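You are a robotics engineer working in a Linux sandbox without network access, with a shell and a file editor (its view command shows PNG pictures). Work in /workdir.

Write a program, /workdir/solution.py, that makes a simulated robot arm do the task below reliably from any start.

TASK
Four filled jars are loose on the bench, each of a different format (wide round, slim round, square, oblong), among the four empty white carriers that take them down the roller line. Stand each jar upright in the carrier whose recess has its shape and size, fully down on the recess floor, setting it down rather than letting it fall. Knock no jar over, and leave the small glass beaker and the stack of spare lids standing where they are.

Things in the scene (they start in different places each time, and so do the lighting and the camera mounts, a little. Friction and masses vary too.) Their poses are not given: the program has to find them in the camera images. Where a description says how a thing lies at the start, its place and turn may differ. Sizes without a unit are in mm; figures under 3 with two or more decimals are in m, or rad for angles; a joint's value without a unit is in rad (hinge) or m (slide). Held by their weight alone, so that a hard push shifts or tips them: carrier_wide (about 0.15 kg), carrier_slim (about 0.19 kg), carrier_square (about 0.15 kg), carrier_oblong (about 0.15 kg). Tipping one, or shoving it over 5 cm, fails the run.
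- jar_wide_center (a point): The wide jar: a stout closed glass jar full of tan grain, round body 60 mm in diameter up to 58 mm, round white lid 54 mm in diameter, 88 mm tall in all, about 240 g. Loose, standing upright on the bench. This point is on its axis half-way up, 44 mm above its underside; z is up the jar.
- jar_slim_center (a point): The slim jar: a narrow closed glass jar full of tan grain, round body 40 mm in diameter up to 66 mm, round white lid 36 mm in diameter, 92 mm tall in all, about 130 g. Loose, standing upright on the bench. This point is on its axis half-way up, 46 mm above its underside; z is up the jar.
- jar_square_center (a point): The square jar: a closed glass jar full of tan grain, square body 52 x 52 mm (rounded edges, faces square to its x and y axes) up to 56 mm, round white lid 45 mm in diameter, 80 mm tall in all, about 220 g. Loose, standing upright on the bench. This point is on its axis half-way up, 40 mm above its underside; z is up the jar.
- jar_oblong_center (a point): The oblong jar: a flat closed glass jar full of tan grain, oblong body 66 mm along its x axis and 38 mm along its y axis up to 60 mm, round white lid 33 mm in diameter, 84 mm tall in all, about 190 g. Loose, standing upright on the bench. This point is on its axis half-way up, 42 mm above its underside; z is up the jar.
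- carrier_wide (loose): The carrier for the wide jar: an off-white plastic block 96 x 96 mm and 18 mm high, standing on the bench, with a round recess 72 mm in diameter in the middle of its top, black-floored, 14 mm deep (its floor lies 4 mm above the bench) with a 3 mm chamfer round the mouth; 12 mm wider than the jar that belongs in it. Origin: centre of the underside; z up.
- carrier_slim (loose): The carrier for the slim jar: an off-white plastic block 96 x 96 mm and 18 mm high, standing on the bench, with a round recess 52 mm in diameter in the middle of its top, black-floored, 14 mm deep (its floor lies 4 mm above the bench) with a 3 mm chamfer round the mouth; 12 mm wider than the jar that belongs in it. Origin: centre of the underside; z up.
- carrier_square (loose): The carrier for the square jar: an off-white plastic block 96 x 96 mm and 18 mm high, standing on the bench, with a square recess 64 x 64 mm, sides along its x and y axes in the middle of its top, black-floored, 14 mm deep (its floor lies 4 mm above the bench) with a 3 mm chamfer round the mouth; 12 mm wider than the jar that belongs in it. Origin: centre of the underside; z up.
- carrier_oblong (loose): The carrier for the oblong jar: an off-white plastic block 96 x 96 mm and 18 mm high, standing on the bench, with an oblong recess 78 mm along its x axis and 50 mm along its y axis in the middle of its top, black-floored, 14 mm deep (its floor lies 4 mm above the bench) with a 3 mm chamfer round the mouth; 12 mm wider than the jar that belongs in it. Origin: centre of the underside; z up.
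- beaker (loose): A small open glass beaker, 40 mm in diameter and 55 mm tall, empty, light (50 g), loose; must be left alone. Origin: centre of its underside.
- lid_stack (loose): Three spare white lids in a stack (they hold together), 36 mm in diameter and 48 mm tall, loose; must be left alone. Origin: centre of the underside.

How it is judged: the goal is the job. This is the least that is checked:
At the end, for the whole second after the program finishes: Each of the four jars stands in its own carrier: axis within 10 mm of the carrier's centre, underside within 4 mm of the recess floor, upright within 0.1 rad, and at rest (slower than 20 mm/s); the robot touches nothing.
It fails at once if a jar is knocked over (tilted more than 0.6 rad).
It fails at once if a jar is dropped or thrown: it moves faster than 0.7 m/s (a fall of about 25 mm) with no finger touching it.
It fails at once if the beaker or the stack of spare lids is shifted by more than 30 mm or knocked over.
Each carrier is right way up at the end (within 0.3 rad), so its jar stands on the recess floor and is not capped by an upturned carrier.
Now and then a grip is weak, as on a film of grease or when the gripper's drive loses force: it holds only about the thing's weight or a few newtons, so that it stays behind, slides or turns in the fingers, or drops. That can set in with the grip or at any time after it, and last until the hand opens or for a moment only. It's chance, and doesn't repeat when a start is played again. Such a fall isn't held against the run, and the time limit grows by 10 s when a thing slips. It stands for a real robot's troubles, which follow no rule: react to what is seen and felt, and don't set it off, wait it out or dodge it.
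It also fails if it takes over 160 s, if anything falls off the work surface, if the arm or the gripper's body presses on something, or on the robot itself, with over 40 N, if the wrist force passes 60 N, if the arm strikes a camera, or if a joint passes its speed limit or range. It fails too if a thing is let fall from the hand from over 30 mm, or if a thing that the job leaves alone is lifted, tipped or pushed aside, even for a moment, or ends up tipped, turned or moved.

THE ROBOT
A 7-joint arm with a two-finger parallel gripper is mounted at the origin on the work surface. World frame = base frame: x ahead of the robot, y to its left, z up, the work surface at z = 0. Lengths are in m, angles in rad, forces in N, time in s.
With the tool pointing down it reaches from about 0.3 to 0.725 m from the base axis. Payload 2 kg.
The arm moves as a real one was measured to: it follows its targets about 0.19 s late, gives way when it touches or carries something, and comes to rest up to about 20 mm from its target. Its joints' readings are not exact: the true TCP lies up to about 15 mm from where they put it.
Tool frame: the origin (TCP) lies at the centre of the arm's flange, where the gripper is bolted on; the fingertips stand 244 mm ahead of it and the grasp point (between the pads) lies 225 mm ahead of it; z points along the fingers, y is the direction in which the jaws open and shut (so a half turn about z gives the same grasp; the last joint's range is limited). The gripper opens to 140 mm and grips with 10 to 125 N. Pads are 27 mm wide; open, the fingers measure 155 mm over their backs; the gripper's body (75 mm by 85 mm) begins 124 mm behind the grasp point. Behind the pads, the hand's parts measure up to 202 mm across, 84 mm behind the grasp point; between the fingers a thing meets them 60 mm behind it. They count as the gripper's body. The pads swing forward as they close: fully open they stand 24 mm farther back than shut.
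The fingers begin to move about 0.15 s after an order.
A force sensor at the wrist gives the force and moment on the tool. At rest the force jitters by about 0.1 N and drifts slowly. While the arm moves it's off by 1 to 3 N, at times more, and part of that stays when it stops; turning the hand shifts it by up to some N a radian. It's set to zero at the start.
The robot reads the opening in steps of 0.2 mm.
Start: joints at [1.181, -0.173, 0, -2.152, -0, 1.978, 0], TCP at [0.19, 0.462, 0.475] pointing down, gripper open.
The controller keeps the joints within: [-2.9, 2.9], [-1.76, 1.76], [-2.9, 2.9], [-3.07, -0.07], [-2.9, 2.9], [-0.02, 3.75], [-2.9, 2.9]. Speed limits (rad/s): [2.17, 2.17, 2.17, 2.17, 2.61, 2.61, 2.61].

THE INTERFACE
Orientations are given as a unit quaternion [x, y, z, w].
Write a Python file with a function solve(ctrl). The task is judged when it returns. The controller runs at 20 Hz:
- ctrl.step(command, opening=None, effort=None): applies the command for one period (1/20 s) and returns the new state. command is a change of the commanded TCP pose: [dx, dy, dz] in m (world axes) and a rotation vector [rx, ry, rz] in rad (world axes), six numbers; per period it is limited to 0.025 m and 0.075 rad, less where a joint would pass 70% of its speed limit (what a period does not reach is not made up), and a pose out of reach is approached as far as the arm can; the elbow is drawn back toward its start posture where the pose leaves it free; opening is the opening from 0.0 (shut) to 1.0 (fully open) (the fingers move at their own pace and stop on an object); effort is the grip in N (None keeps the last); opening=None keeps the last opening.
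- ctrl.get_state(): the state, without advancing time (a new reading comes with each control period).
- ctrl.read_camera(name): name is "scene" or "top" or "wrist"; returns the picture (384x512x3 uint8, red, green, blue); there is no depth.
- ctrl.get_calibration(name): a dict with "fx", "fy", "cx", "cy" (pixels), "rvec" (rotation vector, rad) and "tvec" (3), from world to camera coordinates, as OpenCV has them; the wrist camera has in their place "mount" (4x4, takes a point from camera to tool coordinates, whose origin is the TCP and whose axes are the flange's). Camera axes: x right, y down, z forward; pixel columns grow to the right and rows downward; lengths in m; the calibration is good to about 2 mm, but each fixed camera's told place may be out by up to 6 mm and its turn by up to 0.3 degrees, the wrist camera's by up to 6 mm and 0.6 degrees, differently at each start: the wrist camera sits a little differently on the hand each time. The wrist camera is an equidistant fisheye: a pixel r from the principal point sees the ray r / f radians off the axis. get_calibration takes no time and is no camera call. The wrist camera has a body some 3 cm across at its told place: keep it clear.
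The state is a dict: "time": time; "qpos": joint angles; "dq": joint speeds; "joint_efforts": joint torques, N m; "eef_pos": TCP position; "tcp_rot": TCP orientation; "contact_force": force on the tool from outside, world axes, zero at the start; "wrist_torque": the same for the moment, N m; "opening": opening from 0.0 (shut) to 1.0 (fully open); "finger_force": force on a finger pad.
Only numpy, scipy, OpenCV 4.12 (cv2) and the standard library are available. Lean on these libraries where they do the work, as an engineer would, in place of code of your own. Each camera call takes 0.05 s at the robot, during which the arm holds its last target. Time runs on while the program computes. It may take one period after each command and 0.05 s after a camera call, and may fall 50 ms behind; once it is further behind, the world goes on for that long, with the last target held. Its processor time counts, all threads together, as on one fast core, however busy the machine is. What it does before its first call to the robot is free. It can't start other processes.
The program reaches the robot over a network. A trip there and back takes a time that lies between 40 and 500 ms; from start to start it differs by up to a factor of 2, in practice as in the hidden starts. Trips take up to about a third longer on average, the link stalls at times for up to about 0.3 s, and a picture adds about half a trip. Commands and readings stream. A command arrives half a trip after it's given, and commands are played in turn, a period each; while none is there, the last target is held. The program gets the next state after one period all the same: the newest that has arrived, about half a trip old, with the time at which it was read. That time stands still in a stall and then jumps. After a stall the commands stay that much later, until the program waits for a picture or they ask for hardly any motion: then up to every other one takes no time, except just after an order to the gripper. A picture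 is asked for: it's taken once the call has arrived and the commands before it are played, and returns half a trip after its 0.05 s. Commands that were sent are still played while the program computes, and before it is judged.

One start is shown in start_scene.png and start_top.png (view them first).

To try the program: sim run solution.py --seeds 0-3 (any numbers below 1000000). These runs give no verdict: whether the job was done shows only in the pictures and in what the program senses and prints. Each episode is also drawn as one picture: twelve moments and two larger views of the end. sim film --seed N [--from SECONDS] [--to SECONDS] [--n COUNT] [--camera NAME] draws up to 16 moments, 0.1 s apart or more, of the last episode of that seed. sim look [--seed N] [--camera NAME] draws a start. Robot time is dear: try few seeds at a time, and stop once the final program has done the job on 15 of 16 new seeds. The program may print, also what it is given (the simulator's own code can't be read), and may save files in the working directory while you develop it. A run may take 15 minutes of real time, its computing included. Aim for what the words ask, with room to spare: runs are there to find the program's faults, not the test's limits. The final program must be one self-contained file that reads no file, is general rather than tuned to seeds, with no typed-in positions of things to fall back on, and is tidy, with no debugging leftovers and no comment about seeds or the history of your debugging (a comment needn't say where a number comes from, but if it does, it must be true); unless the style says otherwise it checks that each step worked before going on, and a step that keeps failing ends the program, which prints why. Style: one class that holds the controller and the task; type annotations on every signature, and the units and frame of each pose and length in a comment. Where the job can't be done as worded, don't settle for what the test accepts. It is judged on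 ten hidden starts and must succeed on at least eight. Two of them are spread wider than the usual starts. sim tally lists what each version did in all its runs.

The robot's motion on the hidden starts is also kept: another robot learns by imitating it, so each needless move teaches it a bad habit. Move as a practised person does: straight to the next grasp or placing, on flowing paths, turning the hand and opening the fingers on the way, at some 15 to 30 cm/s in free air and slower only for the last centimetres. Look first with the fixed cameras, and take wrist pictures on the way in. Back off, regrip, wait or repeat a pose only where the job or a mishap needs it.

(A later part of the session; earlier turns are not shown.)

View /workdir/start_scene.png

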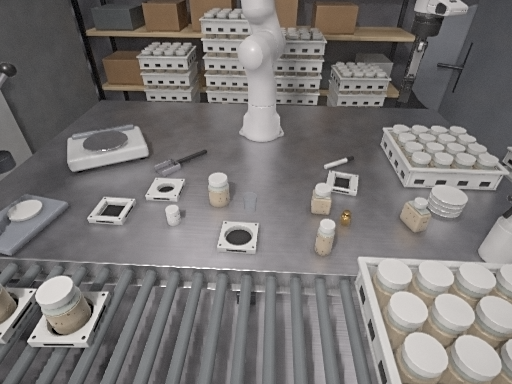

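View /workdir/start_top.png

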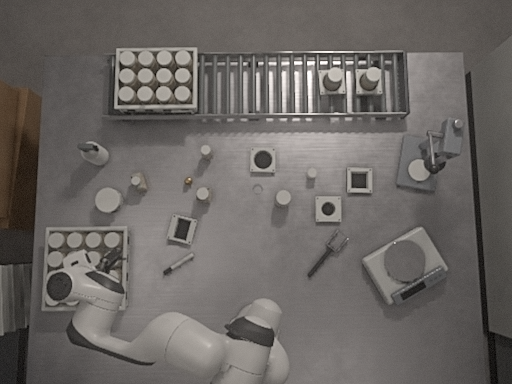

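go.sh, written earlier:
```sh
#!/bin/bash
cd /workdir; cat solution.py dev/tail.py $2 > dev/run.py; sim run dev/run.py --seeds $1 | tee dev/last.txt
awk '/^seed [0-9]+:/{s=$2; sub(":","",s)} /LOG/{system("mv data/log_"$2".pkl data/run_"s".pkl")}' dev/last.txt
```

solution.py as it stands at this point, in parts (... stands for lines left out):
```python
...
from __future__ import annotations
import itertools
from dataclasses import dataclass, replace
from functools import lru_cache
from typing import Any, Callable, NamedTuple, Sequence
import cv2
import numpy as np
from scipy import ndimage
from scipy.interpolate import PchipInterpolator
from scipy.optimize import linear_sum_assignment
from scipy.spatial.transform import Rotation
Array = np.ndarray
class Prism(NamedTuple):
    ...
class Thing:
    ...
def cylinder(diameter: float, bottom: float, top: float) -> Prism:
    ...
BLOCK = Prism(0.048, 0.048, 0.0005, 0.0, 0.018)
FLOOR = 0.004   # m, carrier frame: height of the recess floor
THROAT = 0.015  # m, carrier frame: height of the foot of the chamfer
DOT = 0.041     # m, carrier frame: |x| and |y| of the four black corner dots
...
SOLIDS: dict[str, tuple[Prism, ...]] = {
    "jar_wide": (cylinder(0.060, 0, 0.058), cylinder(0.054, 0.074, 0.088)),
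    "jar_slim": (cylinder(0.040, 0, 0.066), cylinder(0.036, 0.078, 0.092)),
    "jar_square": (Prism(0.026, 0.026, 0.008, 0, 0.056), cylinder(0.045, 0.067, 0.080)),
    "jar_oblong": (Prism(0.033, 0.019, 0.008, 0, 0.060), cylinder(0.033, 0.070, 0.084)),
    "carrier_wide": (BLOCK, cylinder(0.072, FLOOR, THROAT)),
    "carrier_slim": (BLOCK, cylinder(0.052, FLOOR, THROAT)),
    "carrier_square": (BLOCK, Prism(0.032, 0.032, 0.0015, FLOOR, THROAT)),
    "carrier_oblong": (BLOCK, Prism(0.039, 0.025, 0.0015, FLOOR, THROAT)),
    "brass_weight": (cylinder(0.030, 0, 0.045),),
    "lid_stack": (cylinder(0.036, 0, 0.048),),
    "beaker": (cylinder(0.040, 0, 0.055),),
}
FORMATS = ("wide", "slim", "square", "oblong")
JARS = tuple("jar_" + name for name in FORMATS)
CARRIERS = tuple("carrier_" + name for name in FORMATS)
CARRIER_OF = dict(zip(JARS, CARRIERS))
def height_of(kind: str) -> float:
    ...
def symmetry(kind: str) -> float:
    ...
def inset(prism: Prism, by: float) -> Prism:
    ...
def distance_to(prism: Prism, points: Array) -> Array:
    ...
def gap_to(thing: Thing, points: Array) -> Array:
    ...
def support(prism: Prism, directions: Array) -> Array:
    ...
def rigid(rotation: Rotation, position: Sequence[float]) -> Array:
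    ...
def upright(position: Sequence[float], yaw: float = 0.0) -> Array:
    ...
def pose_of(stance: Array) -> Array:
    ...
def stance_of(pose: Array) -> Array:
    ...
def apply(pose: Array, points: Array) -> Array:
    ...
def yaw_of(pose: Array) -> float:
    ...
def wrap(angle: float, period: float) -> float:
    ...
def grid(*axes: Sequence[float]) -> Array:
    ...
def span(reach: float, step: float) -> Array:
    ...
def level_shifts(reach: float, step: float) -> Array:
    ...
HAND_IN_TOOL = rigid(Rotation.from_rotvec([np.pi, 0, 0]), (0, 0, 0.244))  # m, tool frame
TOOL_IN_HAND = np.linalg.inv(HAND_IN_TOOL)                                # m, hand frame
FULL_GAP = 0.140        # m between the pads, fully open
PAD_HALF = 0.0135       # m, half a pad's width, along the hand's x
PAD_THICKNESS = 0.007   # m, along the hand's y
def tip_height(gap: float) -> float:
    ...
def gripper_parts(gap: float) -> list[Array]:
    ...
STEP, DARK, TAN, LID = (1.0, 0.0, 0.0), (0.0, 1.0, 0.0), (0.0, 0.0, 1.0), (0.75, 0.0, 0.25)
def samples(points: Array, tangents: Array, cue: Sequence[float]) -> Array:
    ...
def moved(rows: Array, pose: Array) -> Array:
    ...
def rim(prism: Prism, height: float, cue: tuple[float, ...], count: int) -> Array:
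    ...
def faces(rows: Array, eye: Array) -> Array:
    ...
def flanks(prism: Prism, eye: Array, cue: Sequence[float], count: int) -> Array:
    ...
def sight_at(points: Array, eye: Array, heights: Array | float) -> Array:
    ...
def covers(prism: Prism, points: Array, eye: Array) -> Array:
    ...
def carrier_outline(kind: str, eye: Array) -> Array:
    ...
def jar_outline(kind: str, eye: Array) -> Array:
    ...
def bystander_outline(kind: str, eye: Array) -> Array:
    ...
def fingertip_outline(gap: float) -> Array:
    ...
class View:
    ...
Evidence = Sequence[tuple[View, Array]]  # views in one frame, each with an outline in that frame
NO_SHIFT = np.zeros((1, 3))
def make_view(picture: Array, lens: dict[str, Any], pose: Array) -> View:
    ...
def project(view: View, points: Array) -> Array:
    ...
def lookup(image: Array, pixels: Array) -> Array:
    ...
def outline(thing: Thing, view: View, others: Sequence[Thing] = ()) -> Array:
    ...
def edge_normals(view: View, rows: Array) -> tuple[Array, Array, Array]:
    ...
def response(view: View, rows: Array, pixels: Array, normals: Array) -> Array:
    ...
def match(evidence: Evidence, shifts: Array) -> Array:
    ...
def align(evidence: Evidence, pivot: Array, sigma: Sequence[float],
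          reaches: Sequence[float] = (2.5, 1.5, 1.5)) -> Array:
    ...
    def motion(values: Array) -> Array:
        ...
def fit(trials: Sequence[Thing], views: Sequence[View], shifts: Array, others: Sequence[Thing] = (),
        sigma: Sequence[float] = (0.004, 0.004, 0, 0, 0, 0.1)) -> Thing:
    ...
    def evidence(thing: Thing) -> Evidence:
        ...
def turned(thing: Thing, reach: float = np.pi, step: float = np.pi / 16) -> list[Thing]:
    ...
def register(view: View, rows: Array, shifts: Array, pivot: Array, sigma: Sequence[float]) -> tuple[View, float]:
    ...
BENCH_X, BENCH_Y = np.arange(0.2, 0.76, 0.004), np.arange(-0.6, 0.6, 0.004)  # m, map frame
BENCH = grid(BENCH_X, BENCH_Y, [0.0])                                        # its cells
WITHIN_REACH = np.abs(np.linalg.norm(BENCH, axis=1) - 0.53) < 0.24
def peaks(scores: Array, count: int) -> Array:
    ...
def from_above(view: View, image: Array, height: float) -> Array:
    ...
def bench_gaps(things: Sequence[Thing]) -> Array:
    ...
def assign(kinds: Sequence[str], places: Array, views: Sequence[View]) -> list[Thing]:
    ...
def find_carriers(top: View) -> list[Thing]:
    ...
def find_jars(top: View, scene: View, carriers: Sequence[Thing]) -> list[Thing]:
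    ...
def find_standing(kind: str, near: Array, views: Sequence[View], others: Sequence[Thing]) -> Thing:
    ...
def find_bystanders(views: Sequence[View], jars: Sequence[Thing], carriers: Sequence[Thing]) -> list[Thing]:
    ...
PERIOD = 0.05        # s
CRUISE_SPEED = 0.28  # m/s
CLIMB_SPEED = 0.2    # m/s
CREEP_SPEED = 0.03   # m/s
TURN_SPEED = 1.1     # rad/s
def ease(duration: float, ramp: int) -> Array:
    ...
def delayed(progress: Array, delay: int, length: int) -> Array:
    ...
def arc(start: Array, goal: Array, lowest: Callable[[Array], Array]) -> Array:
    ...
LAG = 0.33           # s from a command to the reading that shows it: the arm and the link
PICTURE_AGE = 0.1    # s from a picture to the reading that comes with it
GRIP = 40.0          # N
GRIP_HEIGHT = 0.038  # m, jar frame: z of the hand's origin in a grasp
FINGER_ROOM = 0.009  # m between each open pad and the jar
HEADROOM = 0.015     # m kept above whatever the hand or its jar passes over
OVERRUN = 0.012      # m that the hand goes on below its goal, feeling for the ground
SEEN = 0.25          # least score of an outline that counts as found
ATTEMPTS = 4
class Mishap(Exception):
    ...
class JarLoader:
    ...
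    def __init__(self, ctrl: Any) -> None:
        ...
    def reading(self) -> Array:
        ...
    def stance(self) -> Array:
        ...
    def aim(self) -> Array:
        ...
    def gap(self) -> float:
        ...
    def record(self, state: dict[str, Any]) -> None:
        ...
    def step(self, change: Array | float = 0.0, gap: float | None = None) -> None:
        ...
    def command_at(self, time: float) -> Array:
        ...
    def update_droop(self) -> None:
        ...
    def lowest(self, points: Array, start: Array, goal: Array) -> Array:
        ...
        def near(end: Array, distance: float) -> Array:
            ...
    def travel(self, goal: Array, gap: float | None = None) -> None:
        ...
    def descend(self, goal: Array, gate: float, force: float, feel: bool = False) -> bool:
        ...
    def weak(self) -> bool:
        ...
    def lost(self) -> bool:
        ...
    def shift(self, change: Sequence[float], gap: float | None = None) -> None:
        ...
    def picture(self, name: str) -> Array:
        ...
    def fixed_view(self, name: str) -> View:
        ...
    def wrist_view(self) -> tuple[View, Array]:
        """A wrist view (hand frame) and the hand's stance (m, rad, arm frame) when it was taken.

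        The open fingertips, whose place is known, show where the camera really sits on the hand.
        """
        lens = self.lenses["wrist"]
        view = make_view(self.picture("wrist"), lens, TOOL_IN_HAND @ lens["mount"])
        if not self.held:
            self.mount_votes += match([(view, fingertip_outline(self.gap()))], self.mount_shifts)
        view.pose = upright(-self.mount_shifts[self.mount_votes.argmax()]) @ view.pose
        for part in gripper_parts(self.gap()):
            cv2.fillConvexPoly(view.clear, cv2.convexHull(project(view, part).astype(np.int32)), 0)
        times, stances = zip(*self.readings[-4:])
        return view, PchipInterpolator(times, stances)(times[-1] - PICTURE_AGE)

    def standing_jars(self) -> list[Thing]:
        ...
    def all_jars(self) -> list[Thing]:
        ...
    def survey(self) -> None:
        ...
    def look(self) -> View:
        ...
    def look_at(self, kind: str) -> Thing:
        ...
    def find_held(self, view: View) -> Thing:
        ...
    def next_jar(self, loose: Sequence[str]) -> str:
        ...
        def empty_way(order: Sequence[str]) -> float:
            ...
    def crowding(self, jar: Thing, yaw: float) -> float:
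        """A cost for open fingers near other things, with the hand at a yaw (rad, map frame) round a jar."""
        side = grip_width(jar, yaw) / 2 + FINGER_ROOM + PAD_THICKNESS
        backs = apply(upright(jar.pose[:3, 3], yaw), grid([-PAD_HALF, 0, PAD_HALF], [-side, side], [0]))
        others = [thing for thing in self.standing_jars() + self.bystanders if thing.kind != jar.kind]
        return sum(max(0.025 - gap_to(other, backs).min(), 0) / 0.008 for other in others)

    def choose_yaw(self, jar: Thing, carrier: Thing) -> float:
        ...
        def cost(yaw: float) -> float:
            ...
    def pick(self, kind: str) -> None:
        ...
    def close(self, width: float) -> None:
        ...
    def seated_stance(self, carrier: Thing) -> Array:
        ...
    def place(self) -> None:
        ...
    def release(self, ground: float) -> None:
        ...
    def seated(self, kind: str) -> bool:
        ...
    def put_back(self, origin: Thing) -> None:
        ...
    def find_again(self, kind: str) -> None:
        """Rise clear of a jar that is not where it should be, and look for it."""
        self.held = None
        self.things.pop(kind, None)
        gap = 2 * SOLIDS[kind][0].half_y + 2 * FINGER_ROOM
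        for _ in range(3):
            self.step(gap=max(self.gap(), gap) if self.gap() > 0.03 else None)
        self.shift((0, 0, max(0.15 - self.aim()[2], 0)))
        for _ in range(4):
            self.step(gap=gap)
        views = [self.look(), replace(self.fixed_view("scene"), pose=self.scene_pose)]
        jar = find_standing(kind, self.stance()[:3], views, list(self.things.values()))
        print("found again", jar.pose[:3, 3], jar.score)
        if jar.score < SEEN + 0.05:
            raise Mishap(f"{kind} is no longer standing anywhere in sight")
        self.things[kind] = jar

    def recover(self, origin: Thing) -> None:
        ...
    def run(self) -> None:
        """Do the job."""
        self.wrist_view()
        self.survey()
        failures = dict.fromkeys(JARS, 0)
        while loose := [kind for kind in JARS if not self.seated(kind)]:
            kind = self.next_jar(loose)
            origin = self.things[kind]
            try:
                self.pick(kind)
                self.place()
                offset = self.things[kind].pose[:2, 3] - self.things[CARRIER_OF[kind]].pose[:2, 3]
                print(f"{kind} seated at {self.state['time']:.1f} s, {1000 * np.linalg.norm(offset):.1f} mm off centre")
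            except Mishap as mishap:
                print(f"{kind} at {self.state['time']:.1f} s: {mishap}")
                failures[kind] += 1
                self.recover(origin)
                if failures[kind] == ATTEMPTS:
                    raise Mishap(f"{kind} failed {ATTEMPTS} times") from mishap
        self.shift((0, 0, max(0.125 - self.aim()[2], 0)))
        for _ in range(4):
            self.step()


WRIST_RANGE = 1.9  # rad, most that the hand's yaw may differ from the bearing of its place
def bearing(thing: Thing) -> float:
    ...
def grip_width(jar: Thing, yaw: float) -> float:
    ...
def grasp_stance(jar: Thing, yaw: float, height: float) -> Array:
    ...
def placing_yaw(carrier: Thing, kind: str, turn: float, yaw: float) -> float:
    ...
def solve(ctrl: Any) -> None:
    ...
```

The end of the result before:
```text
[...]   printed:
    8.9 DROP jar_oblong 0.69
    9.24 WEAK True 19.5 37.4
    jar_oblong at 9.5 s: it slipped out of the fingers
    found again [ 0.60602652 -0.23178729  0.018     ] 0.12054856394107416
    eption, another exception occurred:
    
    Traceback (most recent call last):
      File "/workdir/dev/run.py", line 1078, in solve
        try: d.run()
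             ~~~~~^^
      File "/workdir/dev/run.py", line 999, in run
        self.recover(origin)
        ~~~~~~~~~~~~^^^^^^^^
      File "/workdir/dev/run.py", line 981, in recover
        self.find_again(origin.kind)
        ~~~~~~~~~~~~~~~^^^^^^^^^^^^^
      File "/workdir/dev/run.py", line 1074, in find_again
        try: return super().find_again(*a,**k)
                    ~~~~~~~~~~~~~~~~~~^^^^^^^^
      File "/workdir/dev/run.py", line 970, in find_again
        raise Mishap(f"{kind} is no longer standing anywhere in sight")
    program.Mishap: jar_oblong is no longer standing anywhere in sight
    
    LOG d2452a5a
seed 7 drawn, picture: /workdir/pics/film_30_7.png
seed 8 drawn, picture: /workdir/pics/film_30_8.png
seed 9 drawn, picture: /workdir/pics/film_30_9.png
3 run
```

```bash
cd /workdir; python3 - <<'E'
import pickle,cv2,numpy as np
rows=[]
for s in (7,8,9):
    L=pickle.load(open(f'data/run_{s}.pkl','rb'));P=L['pics'];print([p[0] for p in P])
    rows.append(np.hstack([P[i][1][...,::-1] for i in(-4,-3,-2)]))
cv2.imwrite('pics/z.png',np.vstack(rows))
E
```

View /workdir/pics/z.png

```text
['wrist', 'top', 'scene', 'wrist', 'wrist', 'scene', 'top', 'scene']
['wrist', 'top', 'scene', 'wrist', 'wrist', 'scene', 'top', 'scene']
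['wrist', 'top', 'scene', 'wrist', 'wrist', 'scene', 'top', 'scene']
```

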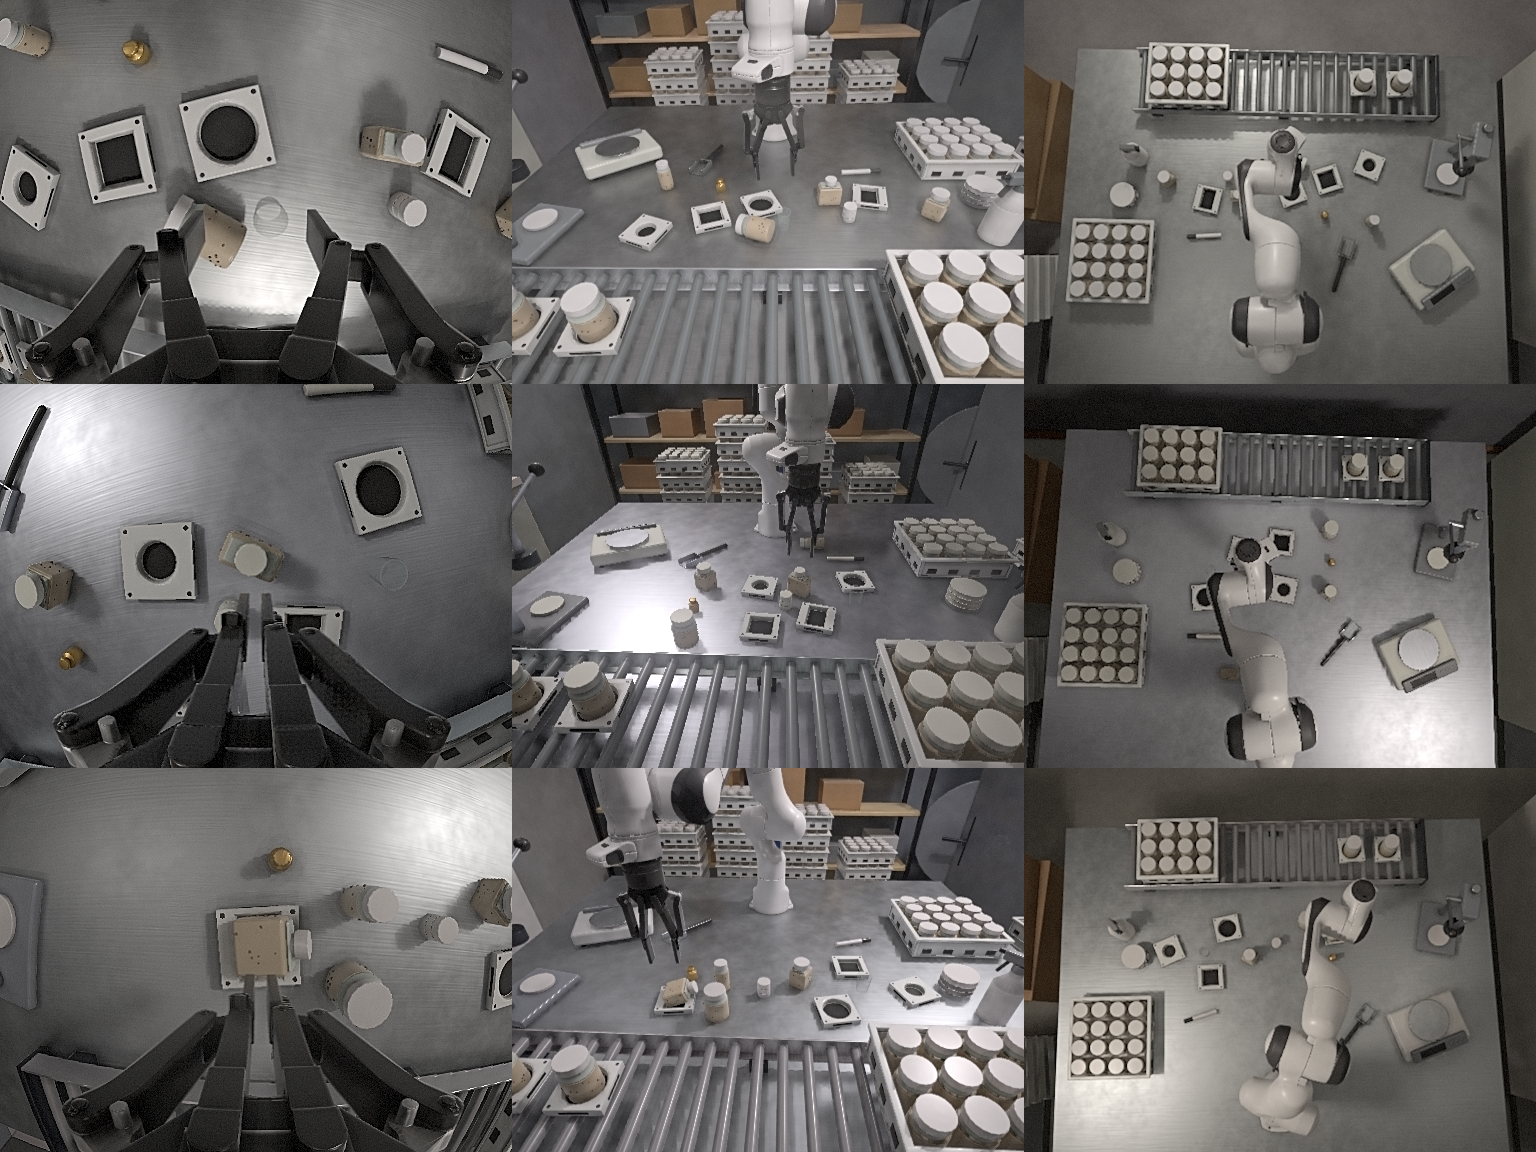

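```bash
cd /workdir; python3 - <<'E'
s=open('solution.py').read()
def sub(a,b):
    global s
    assert a in s,a
    s=s.replace(a,b)
sub('''        lens = self.lenses["wrist"]
''','''        lens, gap = self.lenses["wrist"], self.gap()
''')
sub("        if not self.held:\n            self.mount_votes","        if not self.held and abs(self.gap() - gap) < 0.0005:\n            self.mount_votes")
sub('''        for _ in range(4):
            self.step(gap=gap)
        views''','''        for _ in range(8):
            self.step(gap=gap)
        views''')
sub('''        side = grip_width(jar, yaw) / 2 + FINGER_ROOM + PAD_THICKNESS
        backs = apply(upright(jar.pose[:3, 3], yaw), grid([-PAD_HALF, 0, PAD_HALF], [-side, side], [0]))
        others = [thing for thing in self.standing_jars() + self.bystanders if thing.kind != jar.kind]
        return sum(max(0.025 - gap_to(other, backs).min(), 0) / 0.008 for other in others)
''','''        side = grip_width(jar, yaw) / 2 + FINGER_ROOM + PAD_THICKNESS
        backs = apply(upright(jar.pose[:3, 3], yaw), grid([-PAD_HALF, 0, PAD_HALF], [-side, side], [0]))
        wanted = [(thing, 0.025) for thing in self.bystanders]
        wanted += [(thing, 0.04) for thing in self.standing_jars() if thing.kind != jar.kind]  # they reach the links
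        return sum(max(room - gap_to(thing, backs).min(), 0) / 0.008 for thing, room in wanted)
''')
open('solution.py','w').write(s)
E
dev/go.sh 7-10 | grep -v "look"
```

```text
seed 7: ran (36.51 s, 0.92 s of it while the program computed)
  peaks (forces smoothed over 0.04 s; joint_speed as a share of its limit): {'wrist_N': 9.32, 'joint_speed': 0.47}
  printed:
       descend 1.08s False [ 2.   2.3 22.7] [0.2 0.6 0.3]
       descend 1.00s True [-0.1 -0.3 -2.1] [-0.1  1.   0.2]
    jar_wide seated at 9.8 s, 1.7 mm off centre
       descend 0.85s False [-0.2  1.  23.8] [0.1 0.8 0.6]
       descend 1.25s True [ 0.9  2.2 -1.6] [-0.1  1.3  0.3]
    jar_oblong seated at 17.7 s, 3.9 mm off centre
       descend 1.05s False [-2.1  2.9 22.5] [-1.9  0.9  0.3]
       descend 1.39s True [ 1.5  0.9 -3.6] [-0.3  0.9  0.4]
    jar_square seated at 26.5 s, 1.7 mm off centre
       descend 1.09s False [-2.4 -1.6 27.9] [ 0.1  0.7 -0. ]
       descend 0.99s True [ 3.   0.3 -3.5] [0.2 0.3 1.2]
    jar_slim seated at 33.8 s, 3.1 mm off centre
    LOG 42fa9b08
seed 8: ran (35.27 s, 0.97 s of it while the program computed)
  peaks (forces smoothed over 0.04 s; joint_speed as a share of its limit): {'wrist_N': 9.48, 'joint_speed': 0.56}
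  printed:
       descend 1.17s False [ 1.2  0.1 19. ] [ 0.2  0.2 -0.9]
       descend 1.07s True [ 0.4 -2.2 -1.9] [ 0.1  0.9 -0.6]
    jar_slim seated at 9.4 s, 2.7 mm off centre
       descend 1.06s False [ 1.6 -2.1 21.1] [ 1.7  0.5 -0.1]
       descend 1.00s True [ 3.   0.6 -1.9] [-0.3  1.   0.9]
    jar_square seated at 16.6 s, 4.2 mm off centre
       descend 0.80s False [ 0.9 -1.  20.3] [-0.4  0.9 -0.6]
       descend 1.10s True [-0.4  0.7 -0.4] [0.1 1.4 0.1]
    jar_wide seated at 24.5 s, 0.2 mm off centre
       descend 1.10s False [ 0.3 -2.4 24.2] [ 0.2  0.4 -0.3]
    30.05 WEAK True 17.9 37.2
    30.10 WEAK False 47.4 35.8
       descend 1.45s True [ 1.4  0.3 -7.5] [-0.   0.9 -0.4]
    jar_oblong seated at 32.6 s, 0.4 mm off centre
    LOG 1f017167
seed 9: ran (42.74 s, 1.03 s of it while the program computed)
  peaks (forces smoothed over 0.04 s; joint_speed as a share of its limit): {'wrist_N': 9.75, 'joint_speed': 0.48}
  printed:
       descend 1.34s False [ 2.5  1.4 26.5] [-0.4  0.1  0.9]
    7.92 WEAK True 7.6 65.7
    jar_oblong at 7.9 s: the grip is too weak to lift it
       descend 0.10s False [ -0.3  -1.  -12.8] [-0.2  0.4  0.9]
       descend 0.00s False [3.3 3.2 5.2] [ 0.9 -0.2  0.8]
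       descend 0.86s True [ 0.6 -0.4 -1. ] [0.3 1.  0.6]
    jar_oblong seated at 13.5 s, 0.9 mm off centre
       descend 0.85s False [ 1.9  0.  24.4] [-0.4  0.5  0.7]
       descend 1.25s True [ 3.8  0.1 -0.6] [0.3 1.  0.3]
    jar_wide seated at 21.7 s, 4.8 mm off centre
       descend 1.00s False [-0.7 -1.2 25. ] [-0.6  0.3 -1. ]
       descend 1.00s True [-1.1  1.4 -0.2] [-0.4  0.9 -0.5]
    jar_square seated at 28.6 s, 4.0 mm off centre
       descend 0.95s False [ 0.8 -1.5 22.9] [-0.2  0.8 -0.7]
    33.07 WEAK True 16.8 39.2
    jar_slim at 33.1 s: the grip is too weak to lift it
    33.37 WEAK False 40.0 38.1
       descend 0.80s True [ 2.4  4.3 -9.2] [-0.5  0.6  0.1]
       descend 0.05s False [ 1.2 -0.6 -0.5] [-0.   0.2  0.6]
       descend 1.20s True [ 5.1 -0.5 -1.2] [ 0.5  0.4 -0.7]
    jar_slim seated at 39.9 s, 4.7 mm off centre
    LOG a61c8240
seed 10: ran (38.26 s, 0.97 s of it while the program computed)
  peaks (forces smoothed over 0.04 s; joint_speed as a share of its limit): {'wrist_N': 11.32, 'joint_speed': 0.28}
  printed:
       descend 1.11s False [ 0.4 -0.2 24.2] [ 0.2  0.3 -0.3]
       descend 1.31s True [ 1.5 -1.4 -2.2] [-0.   1.  -0.3]
    jar_square seated at 9.6 s, 1.1 mm off centre
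       descend 0.95s False [ 0.8 -1.3 25.4] [-0.1  0.9  0.1]
       descend 1.25s True [ 0.4 -2.2 -2.1] [0.3 0.8 0.2]
    jar_slim seated at 18.0 s, 3.2 mm off centre
       descend 1.00s False [ 0.5  1.1 19.2] [-0.3  0.8 -0.1]
       descend 1.15s True [-0.6  0.7  3.1] [0.1 1.3 0.4]
    jar_wide seated at 26.9 s, 0.7 mm off centre
       descend 0.95s False [ 0.9 -0.7 18.9] [-0.3  0.8 -0.5]
       descend 1.25s True [ 4.3 -0.  -4.6] [ 0.3  0.8 -0. ]
    jar_oblong seated at 35.5 s, 5.1 mm off centre
    LOG a927d01c
seed 7 drawn, picture: /workdir/pics/film_34_7.png
seed 8 drawn, picture: /workdir/pics/film_34_8.png
seed 9 drawn, picture: /workdir/pics/film_34_9.png
seed 10 drawn, picture: /workdir/pics/film_34_10.png
4 run
```

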